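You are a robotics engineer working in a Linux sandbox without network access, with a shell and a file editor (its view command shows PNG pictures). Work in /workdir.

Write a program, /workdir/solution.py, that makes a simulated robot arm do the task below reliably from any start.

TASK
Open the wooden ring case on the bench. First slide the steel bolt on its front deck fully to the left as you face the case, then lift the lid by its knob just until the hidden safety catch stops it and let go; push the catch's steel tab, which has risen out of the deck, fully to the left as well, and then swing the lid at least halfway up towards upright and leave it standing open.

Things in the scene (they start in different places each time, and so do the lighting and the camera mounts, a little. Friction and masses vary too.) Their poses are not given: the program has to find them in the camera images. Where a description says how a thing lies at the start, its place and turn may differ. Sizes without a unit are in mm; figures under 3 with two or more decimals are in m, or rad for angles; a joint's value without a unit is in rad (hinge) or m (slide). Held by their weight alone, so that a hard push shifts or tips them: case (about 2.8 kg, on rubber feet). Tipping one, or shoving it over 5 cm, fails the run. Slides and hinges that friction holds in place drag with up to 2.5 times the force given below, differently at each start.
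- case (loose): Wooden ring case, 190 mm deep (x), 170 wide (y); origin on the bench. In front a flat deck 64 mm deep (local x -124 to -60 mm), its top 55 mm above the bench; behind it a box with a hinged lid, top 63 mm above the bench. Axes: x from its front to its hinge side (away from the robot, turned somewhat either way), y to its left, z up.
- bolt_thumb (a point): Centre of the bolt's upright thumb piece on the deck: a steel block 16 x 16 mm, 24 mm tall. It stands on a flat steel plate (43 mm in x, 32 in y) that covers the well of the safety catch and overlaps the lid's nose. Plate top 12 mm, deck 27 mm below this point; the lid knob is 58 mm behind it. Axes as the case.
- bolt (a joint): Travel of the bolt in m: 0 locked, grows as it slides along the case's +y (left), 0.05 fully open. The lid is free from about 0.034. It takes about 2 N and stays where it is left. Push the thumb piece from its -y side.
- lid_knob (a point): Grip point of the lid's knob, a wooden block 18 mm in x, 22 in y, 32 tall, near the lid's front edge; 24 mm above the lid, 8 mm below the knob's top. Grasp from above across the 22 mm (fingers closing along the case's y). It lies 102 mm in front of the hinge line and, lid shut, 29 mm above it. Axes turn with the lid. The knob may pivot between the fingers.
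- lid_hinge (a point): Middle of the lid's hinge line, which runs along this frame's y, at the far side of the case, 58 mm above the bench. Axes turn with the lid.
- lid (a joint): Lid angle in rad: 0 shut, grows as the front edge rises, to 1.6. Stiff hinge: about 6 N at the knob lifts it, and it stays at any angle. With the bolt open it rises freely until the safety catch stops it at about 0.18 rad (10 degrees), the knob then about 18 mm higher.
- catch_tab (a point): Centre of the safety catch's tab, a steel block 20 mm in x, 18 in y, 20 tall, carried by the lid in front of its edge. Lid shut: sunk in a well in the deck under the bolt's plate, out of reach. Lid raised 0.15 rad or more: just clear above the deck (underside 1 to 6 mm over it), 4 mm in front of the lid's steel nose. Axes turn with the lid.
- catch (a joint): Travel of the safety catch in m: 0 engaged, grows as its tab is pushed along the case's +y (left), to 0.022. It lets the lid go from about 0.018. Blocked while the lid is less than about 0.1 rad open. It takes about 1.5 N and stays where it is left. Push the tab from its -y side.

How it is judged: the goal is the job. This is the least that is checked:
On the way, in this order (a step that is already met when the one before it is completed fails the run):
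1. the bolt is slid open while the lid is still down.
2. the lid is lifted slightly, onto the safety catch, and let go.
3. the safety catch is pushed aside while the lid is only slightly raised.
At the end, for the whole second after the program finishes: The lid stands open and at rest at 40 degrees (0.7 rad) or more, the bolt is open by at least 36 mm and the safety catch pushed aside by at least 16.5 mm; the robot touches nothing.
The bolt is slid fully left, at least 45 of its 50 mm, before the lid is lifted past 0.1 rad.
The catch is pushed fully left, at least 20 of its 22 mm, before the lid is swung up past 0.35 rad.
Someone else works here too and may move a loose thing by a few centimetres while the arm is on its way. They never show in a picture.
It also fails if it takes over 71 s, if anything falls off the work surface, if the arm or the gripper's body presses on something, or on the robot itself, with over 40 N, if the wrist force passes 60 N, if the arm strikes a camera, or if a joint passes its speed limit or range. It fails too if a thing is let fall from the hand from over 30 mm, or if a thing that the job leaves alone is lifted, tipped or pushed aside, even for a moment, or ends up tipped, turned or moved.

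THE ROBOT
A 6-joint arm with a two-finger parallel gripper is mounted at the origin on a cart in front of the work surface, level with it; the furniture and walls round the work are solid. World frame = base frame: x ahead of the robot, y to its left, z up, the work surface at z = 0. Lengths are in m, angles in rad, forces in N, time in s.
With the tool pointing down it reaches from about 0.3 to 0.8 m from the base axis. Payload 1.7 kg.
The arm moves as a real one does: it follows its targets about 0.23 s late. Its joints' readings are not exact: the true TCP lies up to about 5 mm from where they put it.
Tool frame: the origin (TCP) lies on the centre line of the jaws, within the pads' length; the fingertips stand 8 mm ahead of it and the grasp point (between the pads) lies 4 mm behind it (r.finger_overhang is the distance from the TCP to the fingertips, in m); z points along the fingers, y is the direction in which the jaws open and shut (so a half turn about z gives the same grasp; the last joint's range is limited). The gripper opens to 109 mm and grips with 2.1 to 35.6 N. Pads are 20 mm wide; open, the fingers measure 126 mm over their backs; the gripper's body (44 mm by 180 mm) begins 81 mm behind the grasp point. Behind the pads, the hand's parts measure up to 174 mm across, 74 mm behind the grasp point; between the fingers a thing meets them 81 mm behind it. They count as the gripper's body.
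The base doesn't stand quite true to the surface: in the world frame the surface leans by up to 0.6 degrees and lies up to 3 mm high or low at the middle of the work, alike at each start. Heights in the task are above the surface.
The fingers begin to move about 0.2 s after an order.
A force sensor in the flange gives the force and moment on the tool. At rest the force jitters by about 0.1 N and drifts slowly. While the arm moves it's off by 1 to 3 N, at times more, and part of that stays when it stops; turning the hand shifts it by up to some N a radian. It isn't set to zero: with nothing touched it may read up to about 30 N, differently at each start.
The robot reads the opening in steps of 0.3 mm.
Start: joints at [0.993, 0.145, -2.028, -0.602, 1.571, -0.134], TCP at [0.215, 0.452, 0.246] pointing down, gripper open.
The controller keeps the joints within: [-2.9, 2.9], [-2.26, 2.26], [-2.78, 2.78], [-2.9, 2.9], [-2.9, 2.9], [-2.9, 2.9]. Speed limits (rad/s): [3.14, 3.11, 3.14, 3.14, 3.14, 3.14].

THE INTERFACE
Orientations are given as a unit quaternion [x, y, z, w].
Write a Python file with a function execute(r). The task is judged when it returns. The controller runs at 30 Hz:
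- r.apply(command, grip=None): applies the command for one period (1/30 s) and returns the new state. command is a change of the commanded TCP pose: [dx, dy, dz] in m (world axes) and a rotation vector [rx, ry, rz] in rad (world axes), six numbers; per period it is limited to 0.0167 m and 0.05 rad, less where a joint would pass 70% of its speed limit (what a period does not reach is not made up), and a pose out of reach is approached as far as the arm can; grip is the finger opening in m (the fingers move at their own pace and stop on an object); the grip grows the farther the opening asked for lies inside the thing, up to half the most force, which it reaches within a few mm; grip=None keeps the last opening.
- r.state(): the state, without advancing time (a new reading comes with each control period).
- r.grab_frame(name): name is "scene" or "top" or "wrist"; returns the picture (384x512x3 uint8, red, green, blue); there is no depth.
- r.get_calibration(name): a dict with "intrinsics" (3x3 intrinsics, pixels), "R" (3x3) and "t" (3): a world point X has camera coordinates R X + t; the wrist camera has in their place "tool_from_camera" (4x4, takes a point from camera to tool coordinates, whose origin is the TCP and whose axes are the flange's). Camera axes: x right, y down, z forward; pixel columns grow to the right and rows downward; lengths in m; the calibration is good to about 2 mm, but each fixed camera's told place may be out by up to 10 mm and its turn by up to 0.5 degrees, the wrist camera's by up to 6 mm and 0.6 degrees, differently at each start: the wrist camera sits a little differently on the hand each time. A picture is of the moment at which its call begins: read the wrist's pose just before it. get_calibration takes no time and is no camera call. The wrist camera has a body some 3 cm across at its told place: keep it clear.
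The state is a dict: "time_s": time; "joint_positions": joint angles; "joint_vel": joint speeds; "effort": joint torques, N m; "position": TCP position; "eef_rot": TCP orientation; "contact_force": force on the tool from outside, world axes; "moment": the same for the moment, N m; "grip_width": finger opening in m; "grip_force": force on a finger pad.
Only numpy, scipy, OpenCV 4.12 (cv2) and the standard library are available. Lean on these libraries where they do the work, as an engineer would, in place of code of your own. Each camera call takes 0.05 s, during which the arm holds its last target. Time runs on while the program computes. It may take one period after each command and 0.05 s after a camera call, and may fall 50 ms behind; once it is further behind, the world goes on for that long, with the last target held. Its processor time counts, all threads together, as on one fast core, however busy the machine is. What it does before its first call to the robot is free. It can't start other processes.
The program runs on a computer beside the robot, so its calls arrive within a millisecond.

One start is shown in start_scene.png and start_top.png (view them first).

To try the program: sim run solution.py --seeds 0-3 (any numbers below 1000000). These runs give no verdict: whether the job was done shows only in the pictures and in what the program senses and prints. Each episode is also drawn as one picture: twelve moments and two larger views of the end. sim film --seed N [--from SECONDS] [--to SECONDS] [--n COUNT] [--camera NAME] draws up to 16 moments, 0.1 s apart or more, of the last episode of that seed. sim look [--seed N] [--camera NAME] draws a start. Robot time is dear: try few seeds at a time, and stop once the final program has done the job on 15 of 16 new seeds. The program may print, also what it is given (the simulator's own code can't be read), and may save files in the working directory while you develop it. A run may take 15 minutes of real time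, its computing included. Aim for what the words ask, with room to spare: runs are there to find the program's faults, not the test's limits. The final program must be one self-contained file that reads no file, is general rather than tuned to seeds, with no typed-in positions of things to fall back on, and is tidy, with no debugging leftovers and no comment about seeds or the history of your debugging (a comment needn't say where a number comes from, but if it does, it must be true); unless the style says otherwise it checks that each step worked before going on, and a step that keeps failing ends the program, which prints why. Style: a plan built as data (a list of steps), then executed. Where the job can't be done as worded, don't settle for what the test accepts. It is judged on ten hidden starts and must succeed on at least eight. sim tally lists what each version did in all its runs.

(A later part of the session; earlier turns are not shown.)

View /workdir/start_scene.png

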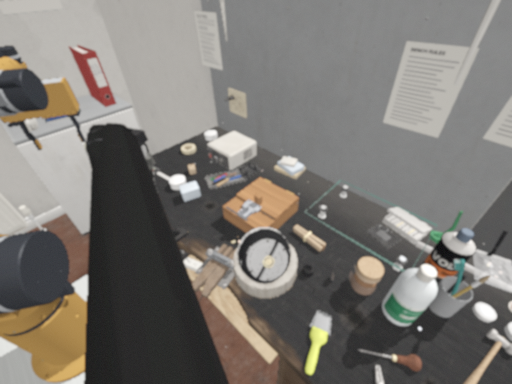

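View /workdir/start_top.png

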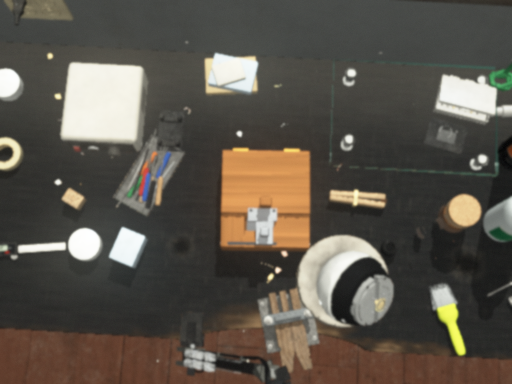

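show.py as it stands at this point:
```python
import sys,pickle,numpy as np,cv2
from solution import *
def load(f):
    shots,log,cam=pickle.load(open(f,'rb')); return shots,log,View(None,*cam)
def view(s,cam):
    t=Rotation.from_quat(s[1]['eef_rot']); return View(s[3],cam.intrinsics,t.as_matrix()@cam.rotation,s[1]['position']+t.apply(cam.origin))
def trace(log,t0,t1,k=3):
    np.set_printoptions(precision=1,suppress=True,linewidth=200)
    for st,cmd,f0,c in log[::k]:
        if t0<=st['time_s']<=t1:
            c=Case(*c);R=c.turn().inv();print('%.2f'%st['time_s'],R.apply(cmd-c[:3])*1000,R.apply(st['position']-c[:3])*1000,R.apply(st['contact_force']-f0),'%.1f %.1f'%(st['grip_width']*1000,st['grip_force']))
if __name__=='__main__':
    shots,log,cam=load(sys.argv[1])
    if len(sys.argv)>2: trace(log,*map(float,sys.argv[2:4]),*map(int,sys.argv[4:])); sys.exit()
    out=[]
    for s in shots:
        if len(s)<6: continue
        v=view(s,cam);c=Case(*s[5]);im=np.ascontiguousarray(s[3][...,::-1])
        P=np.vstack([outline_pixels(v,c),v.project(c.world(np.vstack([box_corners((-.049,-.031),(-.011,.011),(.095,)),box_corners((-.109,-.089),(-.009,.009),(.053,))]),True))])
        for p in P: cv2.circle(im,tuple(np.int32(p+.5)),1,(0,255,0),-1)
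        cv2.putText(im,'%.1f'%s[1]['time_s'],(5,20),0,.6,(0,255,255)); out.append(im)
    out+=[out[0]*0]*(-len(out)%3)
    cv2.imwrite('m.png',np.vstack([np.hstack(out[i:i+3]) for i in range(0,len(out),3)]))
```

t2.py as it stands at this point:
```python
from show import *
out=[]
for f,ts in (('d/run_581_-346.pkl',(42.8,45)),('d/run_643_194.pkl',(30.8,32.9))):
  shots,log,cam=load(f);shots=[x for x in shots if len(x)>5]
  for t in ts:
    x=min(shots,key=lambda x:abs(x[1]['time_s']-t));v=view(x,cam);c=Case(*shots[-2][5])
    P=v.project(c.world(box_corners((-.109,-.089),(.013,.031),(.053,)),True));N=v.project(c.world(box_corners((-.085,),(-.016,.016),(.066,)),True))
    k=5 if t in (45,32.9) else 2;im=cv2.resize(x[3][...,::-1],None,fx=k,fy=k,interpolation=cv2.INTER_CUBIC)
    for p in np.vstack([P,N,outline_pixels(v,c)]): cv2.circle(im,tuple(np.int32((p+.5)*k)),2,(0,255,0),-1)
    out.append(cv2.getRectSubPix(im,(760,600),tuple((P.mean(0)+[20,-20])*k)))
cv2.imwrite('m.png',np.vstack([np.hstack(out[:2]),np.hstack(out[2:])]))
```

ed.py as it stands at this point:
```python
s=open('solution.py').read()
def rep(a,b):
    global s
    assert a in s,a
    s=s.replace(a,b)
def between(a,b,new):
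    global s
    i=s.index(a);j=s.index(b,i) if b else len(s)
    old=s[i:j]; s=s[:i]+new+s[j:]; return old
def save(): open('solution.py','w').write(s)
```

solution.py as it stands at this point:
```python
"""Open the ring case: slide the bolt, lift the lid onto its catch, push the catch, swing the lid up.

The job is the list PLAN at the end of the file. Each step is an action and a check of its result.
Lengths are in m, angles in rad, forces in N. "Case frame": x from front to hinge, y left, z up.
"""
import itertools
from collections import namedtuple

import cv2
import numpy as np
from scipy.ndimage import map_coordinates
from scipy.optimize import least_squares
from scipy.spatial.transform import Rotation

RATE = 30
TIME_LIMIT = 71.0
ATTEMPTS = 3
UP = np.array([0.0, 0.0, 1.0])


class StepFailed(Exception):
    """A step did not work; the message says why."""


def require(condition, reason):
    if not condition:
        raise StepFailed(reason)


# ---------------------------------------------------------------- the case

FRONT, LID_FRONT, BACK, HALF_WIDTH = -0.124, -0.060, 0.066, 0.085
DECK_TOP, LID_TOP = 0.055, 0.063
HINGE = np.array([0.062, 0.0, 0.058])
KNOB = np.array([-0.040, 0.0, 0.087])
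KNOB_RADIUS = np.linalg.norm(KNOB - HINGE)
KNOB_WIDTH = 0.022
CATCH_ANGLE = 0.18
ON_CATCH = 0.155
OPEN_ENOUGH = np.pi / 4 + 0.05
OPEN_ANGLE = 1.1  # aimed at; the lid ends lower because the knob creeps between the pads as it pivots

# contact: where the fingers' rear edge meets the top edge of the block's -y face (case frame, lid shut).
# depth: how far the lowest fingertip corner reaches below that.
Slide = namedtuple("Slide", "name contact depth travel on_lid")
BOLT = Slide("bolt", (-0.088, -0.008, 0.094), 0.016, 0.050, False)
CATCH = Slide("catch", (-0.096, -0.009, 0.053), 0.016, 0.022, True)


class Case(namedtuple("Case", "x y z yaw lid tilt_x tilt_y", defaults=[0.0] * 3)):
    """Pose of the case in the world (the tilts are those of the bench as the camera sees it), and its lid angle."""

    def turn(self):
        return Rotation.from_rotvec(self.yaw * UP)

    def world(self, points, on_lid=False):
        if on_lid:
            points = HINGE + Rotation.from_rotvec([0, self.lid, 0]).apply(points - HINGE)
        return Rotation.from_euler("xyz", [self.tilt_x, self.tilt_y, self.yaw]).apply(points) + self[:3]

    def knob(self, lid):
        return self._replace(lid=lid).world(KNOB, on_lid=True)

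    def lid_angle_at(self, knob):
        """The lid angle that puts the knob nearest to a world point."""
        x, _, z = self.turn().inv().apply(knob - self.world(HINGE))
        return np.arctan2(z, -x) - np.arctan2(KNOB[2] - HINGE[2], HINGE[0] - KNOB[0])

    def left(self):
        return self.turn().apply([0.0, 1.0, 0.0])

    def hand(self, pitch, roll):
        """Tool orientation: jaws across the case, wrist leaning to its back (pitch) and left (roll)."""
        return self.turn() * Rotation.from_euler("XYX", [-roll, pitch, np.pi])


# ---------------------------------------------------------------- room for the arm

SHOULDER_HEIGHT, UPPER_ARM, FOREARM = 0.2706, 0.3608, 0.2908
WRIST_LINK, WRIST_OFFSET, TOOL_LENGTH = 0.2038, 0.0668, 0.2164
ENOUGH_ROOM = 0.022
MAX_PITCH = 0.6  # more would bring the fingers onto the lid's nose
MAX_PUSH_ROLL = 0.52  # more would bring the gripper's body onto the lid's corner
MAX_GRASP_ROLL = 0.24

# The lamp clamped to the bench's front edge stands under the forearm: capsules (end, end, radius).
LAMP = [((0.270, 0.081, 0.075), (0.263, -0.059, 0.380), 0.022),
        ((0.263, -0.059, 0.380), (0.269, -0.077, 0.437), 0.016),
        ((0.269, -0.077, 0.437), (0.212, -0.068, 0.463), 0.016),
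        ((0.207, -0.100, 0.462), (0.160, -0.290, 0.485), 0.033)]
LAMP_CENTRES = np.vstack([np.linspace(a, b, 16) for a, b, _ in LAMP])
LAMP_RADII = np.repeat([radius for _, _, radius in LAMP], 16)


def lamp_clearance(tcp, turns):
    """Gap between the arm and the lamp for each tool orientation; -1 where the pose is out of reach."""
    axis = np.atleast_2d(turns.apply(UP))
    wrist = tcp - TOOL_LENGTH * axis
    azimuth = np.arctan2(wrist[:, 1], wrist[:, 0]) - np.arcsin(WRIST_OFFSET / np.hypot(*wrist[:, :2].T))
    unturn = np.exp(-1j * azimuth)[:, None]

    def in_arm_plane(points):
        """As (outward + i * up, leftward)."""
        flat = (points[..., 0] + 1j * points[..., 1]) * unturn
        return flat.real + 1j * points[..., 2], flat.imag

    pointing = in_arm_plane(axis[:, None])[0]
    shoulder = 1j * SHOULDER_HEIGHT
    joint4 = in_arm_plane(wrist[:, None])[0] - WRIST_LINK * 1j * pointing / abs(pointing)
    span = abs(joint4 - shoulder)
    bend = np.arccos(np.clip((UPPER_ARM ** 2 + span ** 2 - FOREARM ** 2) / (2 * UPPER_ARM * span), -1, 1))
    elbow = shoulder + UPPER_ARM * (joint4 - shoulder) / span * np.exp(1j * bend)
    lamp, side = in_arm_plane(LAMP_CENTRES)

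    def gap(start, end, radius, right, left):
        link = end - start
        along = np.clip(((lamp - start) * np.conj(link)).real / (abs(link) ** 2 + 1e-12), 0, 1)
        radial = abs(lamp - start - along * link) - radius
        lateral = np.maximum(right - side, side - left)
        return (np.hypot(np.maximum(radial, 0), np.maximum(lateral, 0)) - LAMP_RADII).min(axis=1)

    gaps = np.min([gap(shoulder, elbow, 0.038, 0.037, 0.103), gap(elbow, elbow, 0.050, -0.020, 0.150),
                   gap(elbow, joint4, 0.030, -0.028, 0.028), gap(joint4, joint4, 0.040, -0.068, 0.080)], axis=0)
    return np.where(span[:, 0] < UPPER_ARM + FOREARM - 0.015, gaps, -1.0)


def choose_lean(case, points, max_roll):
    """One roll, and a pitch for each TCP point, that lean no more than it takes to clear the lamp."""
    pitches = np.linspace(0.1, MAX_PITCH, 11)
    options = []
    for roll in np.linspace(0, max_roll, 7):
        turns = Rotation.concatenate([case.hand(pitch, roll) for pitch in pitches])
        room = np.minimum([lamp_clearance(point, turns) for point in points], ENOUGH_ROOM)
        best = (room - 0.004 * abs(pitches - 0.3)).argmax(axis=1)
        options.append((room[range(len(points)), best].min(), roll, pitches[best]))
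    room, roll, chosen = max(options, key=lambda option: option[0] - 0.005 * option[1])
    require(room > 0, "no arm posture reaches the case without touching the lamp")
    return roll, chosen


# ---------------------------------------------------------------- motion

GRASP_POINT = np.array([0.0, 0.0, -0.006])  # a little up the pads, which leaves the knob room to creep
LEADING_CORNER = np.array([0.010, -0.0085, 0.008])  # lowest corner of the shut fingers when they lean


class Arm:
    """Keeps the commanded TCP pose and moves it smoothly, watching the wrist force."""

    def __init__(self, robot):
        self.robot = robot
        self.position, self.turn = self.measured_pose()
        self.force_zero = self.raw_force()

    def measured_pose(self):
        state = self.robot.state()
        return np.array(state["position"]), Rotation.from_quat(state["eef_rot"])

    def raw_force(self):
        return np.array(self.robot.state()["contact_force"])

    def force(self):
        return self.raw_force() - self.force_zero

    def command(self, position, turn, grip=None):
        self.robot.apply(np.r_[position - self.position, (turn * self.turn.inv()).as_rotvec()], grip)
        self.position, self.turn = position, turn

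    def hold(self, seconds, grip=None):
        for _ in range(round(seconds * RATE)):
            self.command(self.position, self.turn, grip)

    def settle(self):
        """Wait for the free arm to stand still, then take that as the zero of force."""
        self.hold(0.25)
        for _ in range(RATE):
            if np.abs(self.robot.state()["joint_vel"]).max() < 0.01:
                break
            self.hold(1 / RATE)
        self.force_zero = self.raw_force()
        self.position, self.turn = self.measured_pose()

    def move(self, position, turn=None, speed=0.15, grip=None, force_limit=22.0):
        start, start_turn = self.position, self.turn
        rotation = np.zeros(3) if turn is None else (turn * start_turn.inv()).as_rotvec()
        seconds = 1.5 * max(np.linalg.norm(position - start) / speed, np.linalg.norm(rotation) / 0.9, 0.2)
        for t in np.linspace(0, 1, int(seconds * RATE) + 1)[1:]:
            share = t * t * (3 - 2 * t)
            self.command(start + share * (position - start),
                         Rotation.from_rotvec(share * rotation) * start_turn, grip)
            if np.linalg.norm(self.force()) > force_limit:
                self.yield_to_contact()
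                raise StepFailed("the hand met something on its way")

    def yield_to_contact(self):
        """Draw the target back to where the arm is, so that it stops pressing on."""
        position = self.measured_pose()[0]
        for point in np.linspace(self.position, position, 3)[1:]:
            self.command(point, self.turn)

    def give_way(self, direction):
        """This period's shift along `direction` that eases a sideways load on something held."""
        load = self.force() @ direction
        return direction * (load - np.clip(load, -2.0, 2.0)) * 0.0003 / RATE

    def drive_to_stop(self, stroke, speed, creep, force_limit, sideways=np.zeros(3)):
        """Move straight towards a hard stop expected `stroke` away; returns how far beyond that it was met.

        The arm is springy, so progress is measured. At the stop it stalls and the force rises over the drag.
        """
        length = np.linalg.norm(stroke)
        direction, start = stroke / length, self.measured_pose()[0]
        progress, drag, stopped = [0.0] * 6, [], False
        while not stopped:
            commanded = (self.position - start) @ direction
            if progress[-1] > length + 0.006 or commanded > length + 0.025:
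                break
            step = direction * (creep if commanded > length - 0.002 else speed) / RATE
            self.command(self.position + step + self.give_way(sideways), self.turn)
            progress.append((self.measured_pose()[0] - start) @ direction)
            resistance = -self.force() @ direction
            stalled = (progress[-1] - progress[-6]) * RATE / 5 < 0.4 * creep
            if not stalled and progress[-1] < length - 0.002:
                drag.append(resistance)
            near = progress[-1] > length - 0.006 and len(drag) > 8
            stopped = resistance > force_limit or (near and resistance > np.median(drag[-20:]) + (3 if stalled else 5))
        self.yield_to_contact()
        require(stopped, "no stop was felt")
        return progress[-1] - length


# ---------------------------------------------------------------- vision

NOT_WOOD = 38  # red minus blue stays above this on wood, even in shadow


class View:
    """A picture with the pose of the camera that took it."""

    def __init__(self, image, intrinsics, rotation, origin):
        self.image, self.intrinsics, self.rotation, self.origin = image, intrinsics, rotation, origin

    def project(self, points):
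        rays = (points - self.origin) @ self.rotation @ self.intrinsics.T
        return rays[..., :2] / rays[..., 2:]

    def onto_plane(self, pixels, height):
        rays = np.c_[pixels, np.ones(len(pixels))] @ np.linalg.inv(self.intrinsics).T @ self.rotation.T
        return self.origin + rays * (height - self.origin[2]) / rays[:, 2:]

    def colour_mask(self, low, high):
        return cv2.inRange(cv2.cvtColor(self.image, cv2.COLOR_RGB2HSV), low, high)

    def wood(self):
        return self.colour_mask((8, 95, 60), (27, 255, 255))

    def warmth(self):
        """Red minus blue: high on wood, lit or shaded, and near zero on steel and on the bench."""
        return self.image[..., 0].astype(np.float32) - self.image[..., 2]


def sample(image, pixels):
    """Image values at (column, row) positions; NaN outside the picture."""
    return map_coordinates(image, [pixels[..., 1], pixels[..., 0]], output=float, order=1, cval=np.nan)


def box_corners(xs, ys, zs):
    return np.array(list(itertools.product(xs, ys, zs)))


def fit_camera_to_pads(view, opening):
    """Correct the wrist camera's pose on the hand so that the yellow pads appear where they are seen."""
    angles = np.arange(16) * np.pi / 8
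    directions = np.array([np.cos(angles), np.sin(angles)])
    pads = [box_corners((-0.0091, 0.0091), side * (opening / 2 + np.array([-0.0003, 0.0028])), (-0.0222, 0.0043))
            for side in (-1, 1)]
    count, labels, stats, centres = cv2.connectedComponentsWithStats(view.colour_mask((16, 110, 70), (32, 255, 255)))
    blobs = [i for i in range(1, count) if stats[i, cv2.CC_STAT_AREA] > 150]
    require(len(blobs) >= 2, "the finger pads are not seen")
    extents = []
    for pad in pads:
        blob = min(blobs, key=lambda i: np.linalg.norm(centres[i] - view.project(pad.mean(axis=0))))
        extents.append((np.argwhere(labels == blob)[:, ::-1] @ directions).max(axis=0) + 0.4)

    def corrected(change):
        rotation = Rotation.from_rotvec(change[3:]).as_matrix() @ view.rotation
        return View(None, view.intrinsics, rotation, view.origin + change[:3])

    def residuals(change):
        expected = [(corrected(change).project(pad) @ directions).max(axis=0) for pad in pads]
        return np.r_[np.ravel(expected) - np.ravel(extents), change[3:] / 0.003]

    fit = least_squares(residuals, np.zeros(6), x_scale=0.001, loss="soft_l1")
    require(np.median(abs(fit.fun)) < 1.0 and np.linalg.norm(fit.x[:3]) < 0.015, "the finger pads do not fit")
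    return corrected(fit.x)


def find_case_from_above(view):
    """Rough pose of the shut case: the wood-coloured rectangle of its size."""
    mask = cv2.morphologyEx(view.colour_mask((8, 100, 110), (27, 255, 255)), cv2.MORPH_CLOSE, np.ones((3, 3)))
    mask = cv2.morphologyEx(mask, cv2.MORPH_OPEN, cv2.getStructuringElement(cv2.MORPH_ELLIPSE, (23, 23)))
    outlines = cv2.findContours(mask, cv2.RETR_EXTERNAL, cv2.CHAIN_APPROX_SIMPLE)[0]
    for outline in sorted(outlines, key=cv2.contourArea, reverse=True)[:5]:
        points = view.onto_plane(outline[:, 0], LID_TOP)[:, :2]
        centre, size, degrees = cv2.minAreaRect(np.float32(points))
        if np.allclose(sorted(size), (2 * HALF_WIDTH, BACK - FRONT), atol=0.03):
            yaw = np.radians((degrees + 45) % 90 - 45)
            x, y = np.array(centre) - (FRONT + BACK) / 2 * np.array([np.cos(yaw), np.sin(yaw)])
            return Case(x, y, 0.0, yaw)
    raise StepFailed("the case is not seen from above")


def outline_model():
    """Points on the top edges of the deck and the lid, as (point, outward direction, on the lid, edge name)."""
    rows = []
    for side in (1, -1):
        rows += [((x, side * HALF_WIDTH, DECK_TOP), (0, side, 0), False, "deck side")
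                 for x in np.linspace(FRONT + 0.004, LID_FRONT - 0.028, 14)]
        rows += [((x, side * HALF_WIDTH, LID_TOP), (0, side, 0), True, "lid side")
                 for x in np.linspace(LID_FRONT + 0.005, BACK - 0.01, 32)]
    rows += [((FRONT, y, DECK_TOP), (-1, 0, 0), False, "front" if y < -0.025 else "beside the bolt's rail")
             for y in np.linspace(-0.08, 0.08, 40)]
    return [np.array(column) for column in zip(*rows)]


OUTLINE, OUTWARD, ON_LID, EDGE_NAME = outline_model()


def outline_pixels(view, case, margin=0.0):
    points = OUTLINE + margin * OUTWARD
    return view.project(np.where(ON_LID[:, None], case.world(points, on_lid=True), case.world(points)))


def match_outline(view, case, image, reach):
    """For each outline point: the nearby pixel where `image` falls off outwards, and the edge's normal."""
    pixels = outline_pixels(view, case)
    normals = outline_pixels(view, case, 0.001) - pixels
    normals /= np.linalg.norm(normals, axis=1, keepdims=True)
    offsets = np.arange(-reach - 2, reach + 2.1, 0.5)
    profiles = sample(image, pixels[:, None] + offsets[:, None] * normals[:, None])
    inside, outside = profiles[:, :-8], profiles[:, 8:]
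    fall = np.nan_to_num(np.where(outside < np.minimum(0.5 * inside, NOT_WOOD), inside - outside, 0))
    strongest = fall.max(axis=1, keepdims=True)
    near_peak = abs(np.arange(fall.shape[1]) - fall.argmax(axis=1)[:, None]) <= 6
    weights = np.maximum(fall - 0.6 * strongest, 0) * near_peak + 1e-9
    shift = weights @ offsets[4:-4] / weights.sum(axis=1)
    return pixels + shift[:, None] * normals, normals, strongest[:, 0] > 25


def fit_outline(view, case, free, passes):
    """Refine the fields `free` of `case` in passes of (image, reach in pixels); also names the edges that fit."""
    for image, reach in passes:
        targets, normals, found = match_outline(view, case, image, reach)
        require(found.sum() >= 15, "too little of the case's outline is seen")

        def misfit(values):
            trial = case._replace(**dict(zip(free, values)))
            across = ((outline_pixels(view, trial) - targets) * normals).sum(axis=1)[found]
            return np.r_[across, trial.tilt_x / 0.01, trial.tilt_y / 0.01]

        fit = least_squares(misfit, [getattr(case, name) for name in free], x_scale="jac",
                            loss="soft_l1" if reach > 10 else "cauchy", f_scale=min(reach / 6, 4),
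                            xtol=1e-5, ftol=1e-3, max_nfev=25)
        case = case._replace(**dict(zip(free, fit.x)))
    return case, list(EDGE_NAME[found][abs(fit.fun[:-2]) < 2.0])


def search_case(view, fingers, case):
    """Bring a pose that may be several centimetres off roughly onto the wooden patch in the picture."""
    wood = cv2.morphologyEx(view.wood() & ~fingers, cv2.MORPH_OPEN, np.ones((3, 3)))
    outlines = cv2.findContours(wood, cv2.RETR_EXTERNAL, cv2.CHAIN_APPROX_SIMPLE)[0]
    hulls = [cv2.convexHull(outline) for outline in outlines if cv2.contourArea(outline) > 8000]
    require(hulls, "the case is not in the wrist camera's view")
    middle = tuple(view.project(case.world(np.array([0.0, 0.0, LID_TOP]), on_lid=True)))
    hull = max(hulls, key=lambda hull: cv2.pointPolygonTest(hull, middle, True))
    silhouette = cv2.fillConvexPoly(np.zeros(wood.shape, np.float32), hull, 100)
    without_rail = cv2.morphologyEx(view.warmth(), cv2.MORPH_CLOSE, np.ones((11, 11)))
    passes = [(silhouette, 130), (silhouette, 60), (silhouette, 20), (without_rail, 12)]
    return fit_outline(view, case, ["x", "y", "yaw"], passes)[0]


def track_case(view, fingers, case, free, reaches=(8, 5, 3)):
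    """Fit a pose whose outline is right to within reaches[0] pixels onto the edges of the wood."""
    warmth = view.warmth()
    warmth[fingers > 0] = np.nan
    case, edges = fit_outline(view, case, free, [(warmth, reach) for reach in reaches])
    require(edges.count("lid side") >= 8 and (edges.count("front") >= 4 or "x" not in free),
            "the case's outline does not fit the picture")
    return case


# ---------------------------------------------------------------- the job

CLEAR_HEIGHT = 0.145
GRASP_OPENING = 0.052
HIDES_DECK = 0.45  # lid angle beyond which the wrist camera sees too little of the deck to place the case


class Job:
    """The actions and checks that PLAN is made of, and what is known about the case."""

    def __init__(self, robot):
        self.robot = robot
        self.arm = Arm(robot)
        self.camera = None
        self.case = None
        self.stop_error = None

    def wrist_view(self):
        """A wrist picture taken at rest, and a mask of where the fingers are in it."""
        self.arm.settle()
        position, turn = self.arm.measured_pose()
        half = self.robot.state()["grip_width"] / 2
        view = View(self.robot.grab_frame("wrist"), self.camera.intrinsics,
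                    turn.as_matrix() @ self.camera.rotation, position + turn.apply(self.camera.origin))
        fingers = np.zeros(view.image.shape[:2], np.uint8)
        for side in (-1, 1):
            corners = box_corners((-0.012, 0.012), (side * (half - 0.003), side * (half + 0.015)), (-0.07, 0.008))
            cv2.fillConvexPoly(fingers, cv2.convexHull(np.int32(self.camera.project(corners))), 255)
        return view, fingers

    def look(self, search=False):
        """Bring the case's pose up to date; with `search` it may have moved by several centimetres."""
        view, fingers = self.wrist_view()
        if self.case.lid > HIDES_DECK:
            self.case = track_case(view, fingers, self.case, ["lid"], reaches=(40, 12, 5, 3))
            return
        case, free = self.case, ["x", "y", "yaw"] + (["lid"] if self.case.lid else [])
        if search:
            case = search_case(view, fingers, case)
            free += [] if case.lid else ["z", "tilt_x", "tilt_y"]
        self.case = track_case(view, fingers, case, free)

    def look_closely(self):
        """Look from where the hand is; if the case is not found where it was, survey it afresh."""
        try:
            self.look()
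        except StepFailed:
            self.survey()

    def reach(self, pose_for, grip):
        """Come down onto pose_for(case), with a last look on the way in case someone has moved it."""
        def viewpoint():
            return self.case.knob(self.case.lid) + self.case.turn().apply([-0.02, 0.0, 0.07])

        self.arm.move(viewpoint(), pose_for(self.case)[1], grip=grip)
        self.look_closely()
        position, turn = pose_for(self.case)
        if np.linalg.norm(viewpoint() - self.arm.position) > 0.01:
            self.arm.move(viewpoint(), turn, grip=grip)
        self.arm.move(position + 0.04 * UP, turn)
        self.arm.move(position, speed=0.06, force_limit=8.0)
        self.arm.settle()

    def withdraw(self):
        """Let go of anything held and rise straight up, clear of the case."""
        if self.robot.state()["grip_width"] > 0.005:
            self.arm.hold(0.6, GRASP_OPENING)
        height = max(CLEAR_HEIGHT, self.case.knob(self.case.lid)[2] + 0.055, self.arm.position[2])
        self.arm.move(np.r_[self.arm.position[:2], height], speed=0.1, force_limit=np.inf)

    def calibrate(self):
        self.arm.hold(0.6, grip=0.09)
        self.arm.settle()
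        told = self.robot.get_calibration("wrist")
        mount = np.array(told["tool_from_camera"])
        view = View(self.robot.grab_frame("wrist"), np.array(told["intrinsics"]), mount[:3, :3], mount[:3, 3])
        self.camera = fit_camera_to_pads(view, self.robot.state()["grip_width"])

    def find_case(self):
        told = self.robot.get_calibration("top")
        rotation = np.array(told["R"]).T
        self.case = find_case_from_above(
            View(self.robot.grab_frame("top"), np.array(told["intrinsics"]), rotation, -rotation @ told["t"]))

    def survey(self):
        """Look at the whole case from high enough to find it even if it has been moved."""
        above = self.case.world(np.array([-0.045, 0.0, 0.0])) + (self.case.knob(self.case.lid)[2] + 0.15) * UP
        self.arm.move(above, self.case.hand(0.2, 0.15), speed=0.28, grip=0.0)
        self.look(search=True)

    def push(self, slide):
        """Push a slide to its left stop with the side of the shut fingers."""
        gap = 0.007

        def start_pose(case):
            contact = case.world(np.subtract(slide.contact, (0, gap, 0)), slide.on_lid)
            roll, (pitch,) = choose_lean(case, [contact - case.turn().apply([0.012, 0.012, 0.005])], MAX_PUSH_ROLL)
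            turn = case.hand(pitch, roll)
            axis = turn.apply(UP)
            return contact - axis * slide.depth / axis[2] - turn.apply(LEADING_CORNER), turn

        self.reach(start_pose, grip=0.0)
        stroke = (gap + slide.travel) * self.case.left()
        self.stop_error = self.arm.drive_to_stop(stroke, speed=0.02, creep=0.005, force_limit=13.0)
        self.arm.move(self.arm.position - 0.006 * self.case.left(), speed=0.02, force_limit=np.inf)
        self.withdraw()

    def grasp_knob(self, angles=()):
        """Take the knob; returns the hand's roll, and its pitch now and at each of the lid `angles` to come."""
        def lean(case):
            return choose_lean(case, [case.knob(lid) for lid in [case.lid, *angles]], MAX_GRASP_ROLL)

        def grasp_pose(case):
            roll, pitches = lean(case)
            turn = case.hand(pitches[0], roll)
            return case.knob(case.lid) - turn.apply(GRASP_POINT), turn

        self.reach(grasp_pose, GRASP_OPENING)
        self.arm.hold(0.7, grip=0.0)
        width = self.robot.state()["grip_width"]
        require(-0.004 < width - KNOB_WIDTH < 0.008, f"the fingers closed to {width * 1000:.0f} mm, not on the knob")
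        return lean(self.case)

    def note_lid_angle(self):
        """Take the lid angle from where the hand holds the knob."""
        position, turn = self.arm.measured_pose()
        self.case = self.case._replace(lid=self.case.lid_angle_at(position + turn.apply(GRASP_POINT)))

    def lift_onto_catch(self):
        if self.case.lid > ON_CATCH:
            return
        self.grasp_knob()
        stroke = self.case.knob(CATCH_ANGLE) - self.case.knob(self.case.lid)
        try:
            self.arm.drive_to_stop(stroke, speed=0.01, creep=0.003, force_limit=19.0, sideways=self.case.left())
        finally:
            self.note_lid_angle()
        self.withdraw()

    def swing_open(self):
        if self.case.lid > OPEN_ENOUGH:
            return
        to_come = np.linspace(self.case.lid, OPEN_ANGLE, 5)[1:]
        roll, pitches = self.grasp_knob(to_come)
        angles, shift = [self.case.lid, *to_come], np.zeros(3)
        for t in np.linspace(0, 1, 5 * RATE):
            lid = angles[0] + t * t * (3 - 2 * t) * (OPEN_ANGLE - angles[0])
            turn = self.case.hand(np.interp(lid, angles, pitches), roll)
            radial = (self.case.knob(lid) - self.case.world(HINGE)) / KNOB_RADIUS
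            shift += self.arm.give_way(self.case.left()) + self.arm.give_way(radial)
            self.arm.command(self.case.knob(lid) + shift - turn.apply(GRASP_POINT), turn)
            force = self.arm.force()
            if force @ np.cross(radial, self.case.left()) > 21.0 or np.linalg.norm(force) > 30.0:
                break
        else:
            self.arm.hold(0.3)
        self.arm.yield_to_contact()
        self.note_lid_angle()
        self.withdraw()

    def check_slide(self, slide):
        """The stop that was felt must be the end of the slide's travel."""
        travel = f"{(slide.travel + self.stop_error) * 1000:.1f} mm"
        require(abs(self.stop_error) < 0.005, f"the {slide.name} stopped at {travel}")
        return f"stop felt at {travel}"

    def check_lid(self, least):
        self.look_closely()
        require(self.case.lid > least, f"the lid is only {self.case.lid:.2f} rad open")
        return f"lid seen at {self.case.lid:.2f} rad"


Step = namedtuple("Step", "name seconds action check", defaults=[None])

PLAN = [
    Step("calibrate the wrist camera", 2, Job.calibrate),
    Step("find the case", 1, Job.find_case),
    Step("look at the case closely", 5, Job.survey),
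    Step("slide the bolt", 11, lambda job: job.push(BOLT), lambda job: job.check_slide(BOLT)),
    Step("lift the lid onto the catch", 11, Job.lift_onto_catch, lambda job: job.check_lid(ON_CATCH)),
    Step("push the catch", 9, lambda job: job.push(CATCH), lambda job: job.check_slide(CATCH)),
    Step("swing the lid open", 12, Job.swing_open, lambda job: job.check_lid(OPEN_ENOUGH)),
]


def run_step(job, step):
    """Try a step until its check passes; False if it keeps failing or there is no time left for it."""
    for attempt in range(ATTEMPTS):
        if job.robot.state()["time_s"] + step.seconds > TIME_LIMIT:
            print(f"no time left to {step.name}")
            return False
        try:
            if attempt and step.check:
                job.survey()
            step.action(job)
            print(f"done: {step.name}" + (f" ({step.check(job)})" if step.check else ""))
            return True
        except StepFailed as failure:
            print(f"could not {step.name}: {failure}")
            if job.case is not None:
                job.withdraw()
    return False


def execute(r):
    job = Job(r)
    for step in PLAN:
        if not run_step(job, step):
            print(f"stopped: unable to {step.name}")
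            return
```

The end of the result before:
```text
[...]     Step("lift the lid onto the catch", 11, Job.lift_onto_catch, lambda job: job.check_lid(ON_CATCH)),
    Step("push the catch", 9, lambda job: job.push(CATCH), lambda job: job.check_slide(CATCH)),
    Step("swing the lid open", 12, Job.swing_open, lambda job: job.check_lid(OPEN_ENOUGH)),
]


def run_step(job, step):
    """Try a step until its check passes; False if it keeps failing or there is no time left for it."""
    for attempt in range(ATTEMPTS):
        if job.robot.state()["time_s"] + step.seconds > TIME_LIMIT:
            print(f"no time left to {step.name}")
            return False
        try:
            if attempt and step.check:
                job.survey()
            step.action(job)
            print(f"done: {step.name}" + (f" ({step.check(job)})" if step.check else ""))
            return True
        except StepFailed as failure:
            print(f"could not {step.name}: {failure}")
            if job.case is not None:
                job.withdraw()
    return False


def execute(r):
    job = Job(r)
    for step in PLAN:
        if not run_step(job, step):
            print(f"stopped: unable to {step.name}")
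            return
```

```bash
cd /workdir; python3 - <<'E'
from show import *
shots,log,cam=load('d/run_655_-43.pkl');x=[s for s in shots if len(s)>5][0]
class F:
    def state(s): return x[1]
    def grab_frame(s,n): return x[3]
j=Job(F());j.arm.settle=lambda:0;j.camera=cam;j.case=Case(*x[4]);j.look(True);print(np.round(np.array(j.case)*1000,1))
E
sim run solution.py --seeds 100-103
```

```text
seed 100: ran (41.48 s)
  peaks (forces smoothed over 0.04 s; joint_speed as a share of its limit): {'wrist_N': 22.47, 'joint_speed': 0.21}
  printed:
    done: calibrate the wrist camera
    done: find the case
    done: look at the case closely
    done: slide the bolt (stop felt at 49.6 mm)
    done: lift the lid onto the catch (lid seen at 0.18 rad)
    done: push the catch (stop felt at 20.6 mm)
    done: swing the lid open (lid seen at 1.05 rad)
seed 101: ran (40.95 s)
  peaks (forces smoothed over 0.04 s; joint_speed as a share of its limit): {'wrist_N': 18.54, 'joint_speed': 0.22}
  printed:
    done: calibrate the wrist camera
    done: find the case
    done: look at the case closely
    done: slide the bolt (stop felt at 49.9 mm)
    done: lift the lid onto the catch (lid seen at 0.18 rad)
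    done: push the catch (stop felt at 21.7 mm)
    done: swing the lid open (lid seen at 1.02 rad)
seed 102: ran (41.15 s)
  peaks (forces smoothed over 0.04 s; joint_speed as a share of its limit): {'wrist_N': 26.17, 'joint_speed': 0.19}; upsets: ['case was moved 26 mm at 3.6 s']
  printed:
    done: calibrate the wrist camera
    done: find the case
    done: look at the case closely
    done: slide the bolt (stop felt at 50.0 mm)
    done: lift the lid onto the catch (lid seen at 0.18 rad)
    done: push the catch (stop felt at 21.3 mm)
    done: swing the lid open (lid seen at 0.97 rad)
seed 103: ran (40.85 s)
  peaks (forces smoothed over 0.04 s; joint_speed as a share of its limit): {'wrist_N': 19.38, 'joint_speed': 0.21}; upsets: ['case was moved 18 mm at 3.5 s']
  printed:
    done: calibrate the wrist camera
    done: find the case
    done: look at the case closely
    done: slide the bolt (stop felt at 49.5 mm)
    done: lift the lid onto the catch (lid seen at 0.18 rad)
    done: push the catch (stop felt at 20.9 mm)
    done: swing the lid open (lid seen at 1.08 rad)
seed 100 drawn, picture: /workdir/pics/film_17_100.png
seed 101 drawn, picture: /workdir/pics/film_17_101.png
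seed 102 drawn, picture: /workdir/pics/film_17_102.png
seed 103 drawn, picture: /workdir/pics/film_17_103.png
4 run
Traceback (most recent call last):
  File "<stdin>", line 6, in <module>
  File "/workdir/solution.py", line 432, in look
    self.case = track_case(view, fingers, case, free)
                ~~~~~~~~~~^^^^^^^^^^^^^^^^^^^^^^^^^^^
  File "/workdir/solution.py", line 387, in track_case
    require(edges.count("lid side") >= 8 and (edges.count("front") >= 4 or "x" not in free),
    ~~~~~~~^^^^^^^^^^^^^^^^^^^^^^^^^^^^^^^^^^^^^^^^^^^^^^^^^^^^^^^^^^^^^^^^^^^^^^^^^^^^^^^^^
  File "/workdir/solution.py", line 27, in require
    raise StepFailed(reason)
solution.StepFailed: the case's outline does not fit the picture
```

```bash
cd /workdir; cat > t2.py <<'E'
from show import *
import solution
shots,log,cam=load('d/run_655_-43.pkl');x=[s for s in shots if len(s)>5][0]
class F:
    def state(s): return x[1]
    def grab_frame(s,n): return x[3]
j=Job(F());j.arm.settle=lambda:0;j.camera=cam;j.case=Case(*x[4]);v,f=j.wrist_view()
_m=match_outline;out=[]
def m(view,case,image,reach):
    t,n,fo=_m(view,case,image,reach);print(reach,np.round(np.array(case)*1000,1))
    im=cv2.cvtColor(np.uint8(np.clip(np.nan_to_num(image)*1.7,0,255)),cv2.COLOR_GRAY2BGR)
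    for p in outline_pixels(view,case): cv2.circle(im,tuple(np.int32(p)),1,(0,255,0),-1)
    for p in t[fo]: cv2.circle(im,tuple(np.int32(p)),1,(0,0,255),-1)
    out.append(im[:300,:340]);return t,n,fo
solution.match_outline=m
try: j.look(True)
except StepFailed as e: print(e)
out=(out+[out[0]*0]*8)[:8]
cv2.imwrite('m.png',np.vstack([np.hstack(out[:4]),np.hstack(out[4:])]))
E
python3 t2.py
```

View /workdir/m.png

View /workdir/pics/film_17_102.png

```text
130 [654.8 -49.8   0.  -43.3   0.    0.    0. ]
60 [641.1 -17.8   0.  -43.    0.    0.    0. ]
20 [640.3 -19.2   0.  -53.1   0.    0.    0. ]
12 [640.2 -19.2   0.  -53.3   0.    0.    0. ]
8 [640.2 -19.1   0.  -48.6   0.    0.    0. ]
5 [638.  -17.7  -5.2 -49.5   0.   16.5   8.3]
3 [637.5 -18.3  -5.  -49.8   0.    2.2  14.7]
the case's outline does not fit the picture
```

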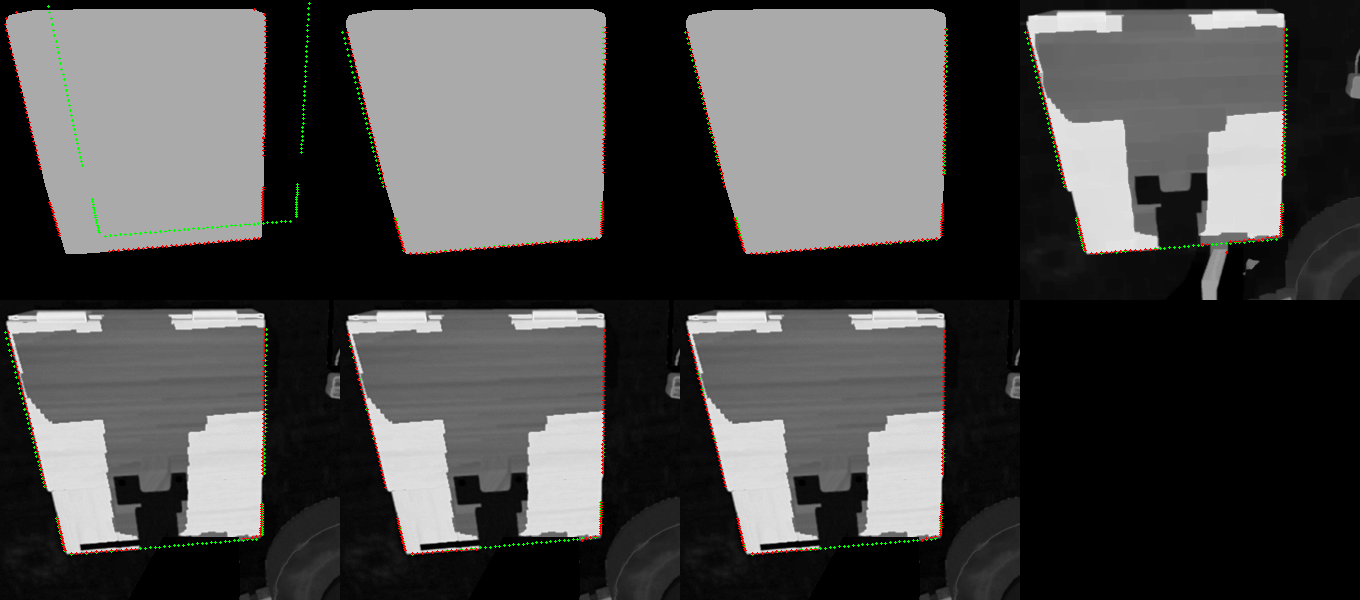

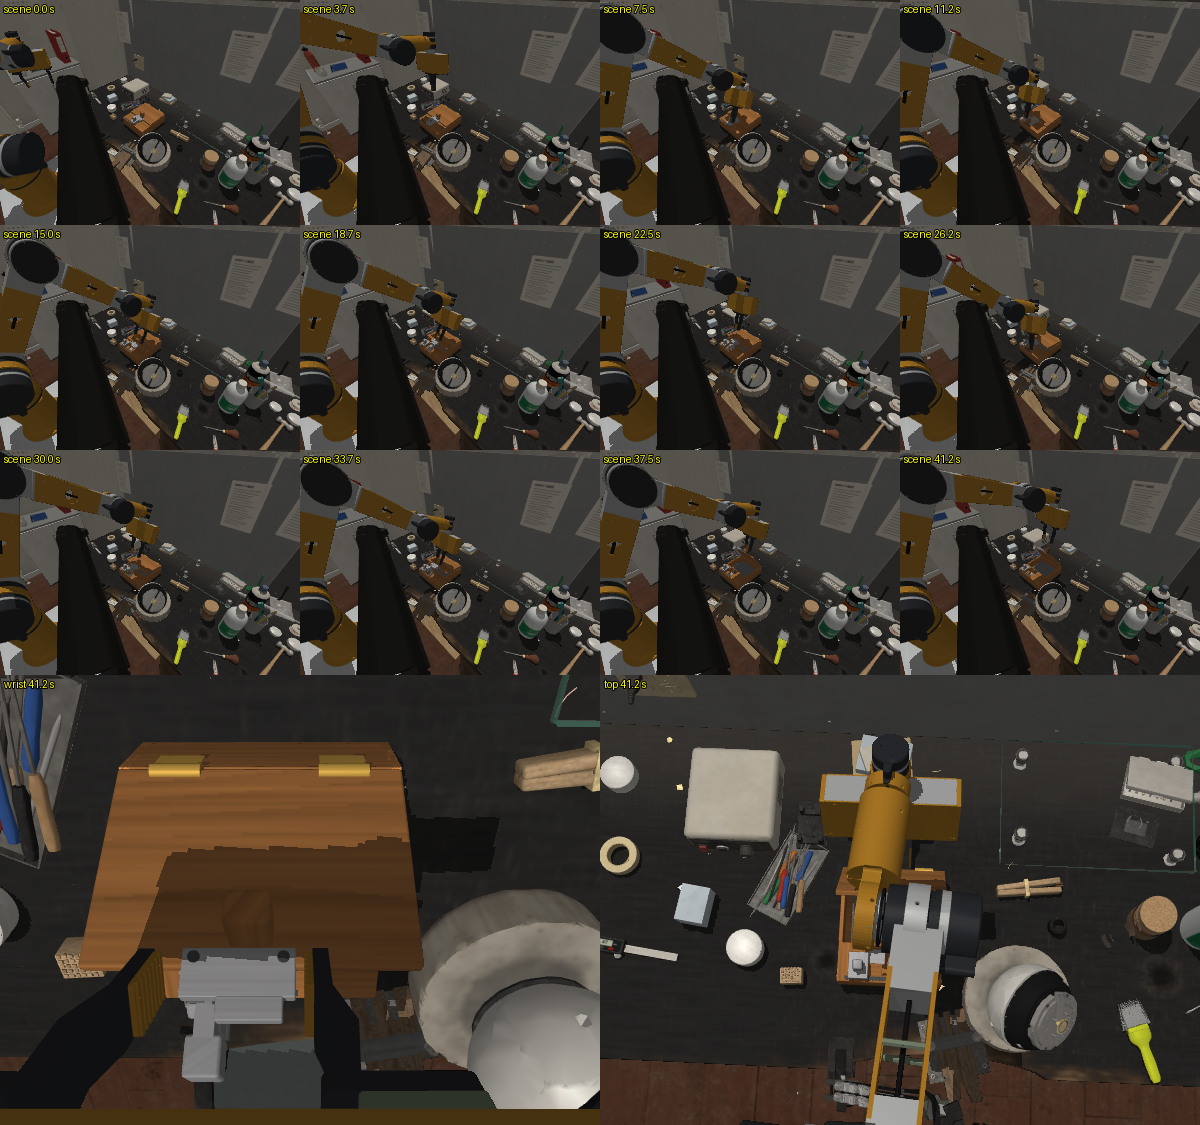

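```bash
cd /workdir; python3 - <<'E'
from ed import *
between('''        case, free = self.case, ["x"''',"    def look_closely",'''        free = ["x", "y", "yaw"] + (["lid"] if self.case.lid else [])
        if search:
            self.case = search_case(view, fingers, self.case)  # kept if the fit fails, to centre the next look
            free += [] if self.case.lid else ["z", "tilt_x", "tilt_y"]
        self.case = track_case(view, fingers, self.case, free)

''')
save()
E
cat solution.py devtail.py > dev.py; sim run dev.py --seeds 102 | tee o.txt; f=$(grep -o 'd/run[^ ]*' o.txt); python3 - $f <<'E'
from show import *
shots,log,cam=load(sys.argv[1]);F=np.array([np.linalg.norm(l[0]['contact_force']-l[2]) for l in log]);T=np.array([l[0]['time_s'] for l in log])
t=T[F.argmax()];trace(log,t-1.2,t+.5,2);print(F[T>30].max())
E
```

```text
seed 102: ran (41.34 s, 0.19 s of it while the program computed)
  peaks (forces smoothed over 0.04 s; joint_speed as a share of its limit): {'wrist_N': 25.44, 'joint_speed': 0.19}; upsets: ['case was moved 26 mm at 3.6 s']
  printed:
    done: calibrate the wrist camera
    done: find the case
       look 4.4 [568.   14.1  -4.4   0.6   0.    3.9  15.1] was lid 0.000
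    done: look at the case closely
       look 5.9 [568.1  14.5  -4.4   3.7   0.    3.9  15.1] was lid 0.000
       drive 7.8-11.3 pitch 0.60 roll 0.26 err 0.0 [-3.3 -9.2 -0.6]
    done: slide the bolt (stop felt at 50.0 mm)
       look 13.7 [567.7  14.3  -4.4   2.    0.    3.9  15.1] was lid 0.000
       drive 16.0-20.1 pitch 0.50 roll -0.00 err 1.8 [ -0.5  -0.5 -26.3]
       look 22.0 [568.   14.   -4.4   4.  179.3   3.9  15.1] was lid 0.215
    done: lift the lid onto the catch (lid seen at 0.18 rad)
       look 23.2 [568.4  13.7  -4.4   2.8 172.8   3.9  15.1] was lid 0.179
       drive 25.4-27.4 pitch 0.50 roll 0.35 err -0.7 [ 0.3 -9.9 -0.3]
    done: push the catch (stop felt at 21.3 mm)
       look 30.2 [568.3  13.9  -4.4   3.7 179.1   3.9  15.1] was lid 0.173
       look 39.9 [568.3  13.9  -4.4   3.7 972.9   3.9  15.1] was lid 1.116
    done: swing the lid open (lid seen at 0.97 rad)
    d/run_607_4.pkl top [607.  12.   0.   4.] min clearance 0.0210 at 15.7
seed 102 drawn, picture: /workdir/pics/film_18_102.png
1 run
18.95 [-33.2  -0.5 101.6] [-35.7  -0.1  98.8] [ -4.6   2.3 -13.2] 22.0 17.8
19.02 [-33.2  -0.5 101.8] [-35.6  -0.1  99. ] [ -4.5   2.8 -13.2] 22.0 17.8
19.08 [-33.1  -0.4 102. ] [-35.5  -0.1  99.2] [ -4.8   2.2 -13. ] 22.0 17.8
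19.15 [-33.   -0.4 102.2] [-35.4  -0.1  99.4] [ -4.3   1.9 -13.2] 22.0 17.8
19.22 [-32.9  -0.4 102.4] [-35.3  -0.1  99.6] [ -4.4   1.7 -13.3] 22.0 17.8
19.28 [-32.9  -0.4 102.6] [-35.2  -0.1  99.9] [ -4.3   2.1 -13.3] 22.0 17.8
19.35 [-32.8  -0.4 102.8] [-35.1  -0.1 100.1] [ -4.7   1.5 -13.9] 22.0 17.8
19.42 [-32.7  -0.4 102.9] [-35.   -0.1 100.3] [ -4.5   2.1 -13.4] 22.0 17.8
19.48 [-32.6  -0.4 103.1] [-34.9  -0.1 100.5] [ -4.    1.8 -13.2] 22.0 17.8
19.55 [-32.6  -0.4 103.3] [-34.8  -0.1 100.7] [ -4.6   2.  -13.3] 22.0 17.8
19.62 [-32.5  -0.4 103.5] [-34.6  -0.1 100.9] [ -4.3   2.3 -13.6] 22.0 17.8
19.68 [-32.4  -0.4 103.7] [-34.5  -0.1 101.1] [ -4.7   2.  -13.4] 22.0 17.8
19.75 [-32.3  -0.4 103.9] [-34.4  -0.1 101.3] [ -5.    2.1 -13.6] 22.0 17.8
19.82 [-32.3  -0.4 104.1] [-34.3  -0.1 101.5] [ -4.8   1.9 -13.5] 22.0 17.8
19.88 [-32.2  -0.4 104.2] [-34.3  -0.1 101.7] [ -4.1   2.  -15.1] 22.0 17.8
19.95 [-32.1  -0.4 104.4] [-34.2  -0.1 101.8] [ -4.4   1.8 -16.5] 22.0 17.8
20.02 [-32.   -0.4 104.6] [-34.2  -0.1 101.8] [ -4.    1.7 -18.8] 22.0 17.8
20.08 [-33.1  -0.3 103.3] [-34.   -0.2 102. ] [ -2.    0.6 -23.3] 22.0 17.8
20.15 [-34.1  -0.1 101.9] [-33.6  -0.2 102.2] [ -0.5  -0.1 -26.7] 22.0 17.8
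20.22 [-34.1  -0.1 101.9] [-33.6  -0.3 102.2] [ -0.   -0.7 -26.2] 22.0 17.8
20.28 [-34.1  -0.1 101.9] [-33.6  -0.2 102.2] [  0.2  -0.3 -26. ] 22.0 17.8
20.35 [-34.1  -0.1 101.9] [-32.4  -0.5 103.3] [0.7 0.7 0.9] 23.7 0.0
20.42 [-34.1  -0.1 101.9] [-30.4  -0.6 105.4] [-0.2 -0.2 -0. ] 31.6 0.0
20.48 [-34.1  -0.1 101.9] [-29.7  -0.7 106.6] [-0.6 -0.2 -0.8] 41.3 0.0
20.55 [-34.1  -0.1 101.9] [-30.   -0.7 106.4] [-0.2 -0.6 -0.3] 49.2 0.0
20.62 [-34.1  -0.1 101.9] [-31.1  -0.6 105.6] [-0.4 -0.1 -0.2] 51.3 0.0
19.5437724255582
```

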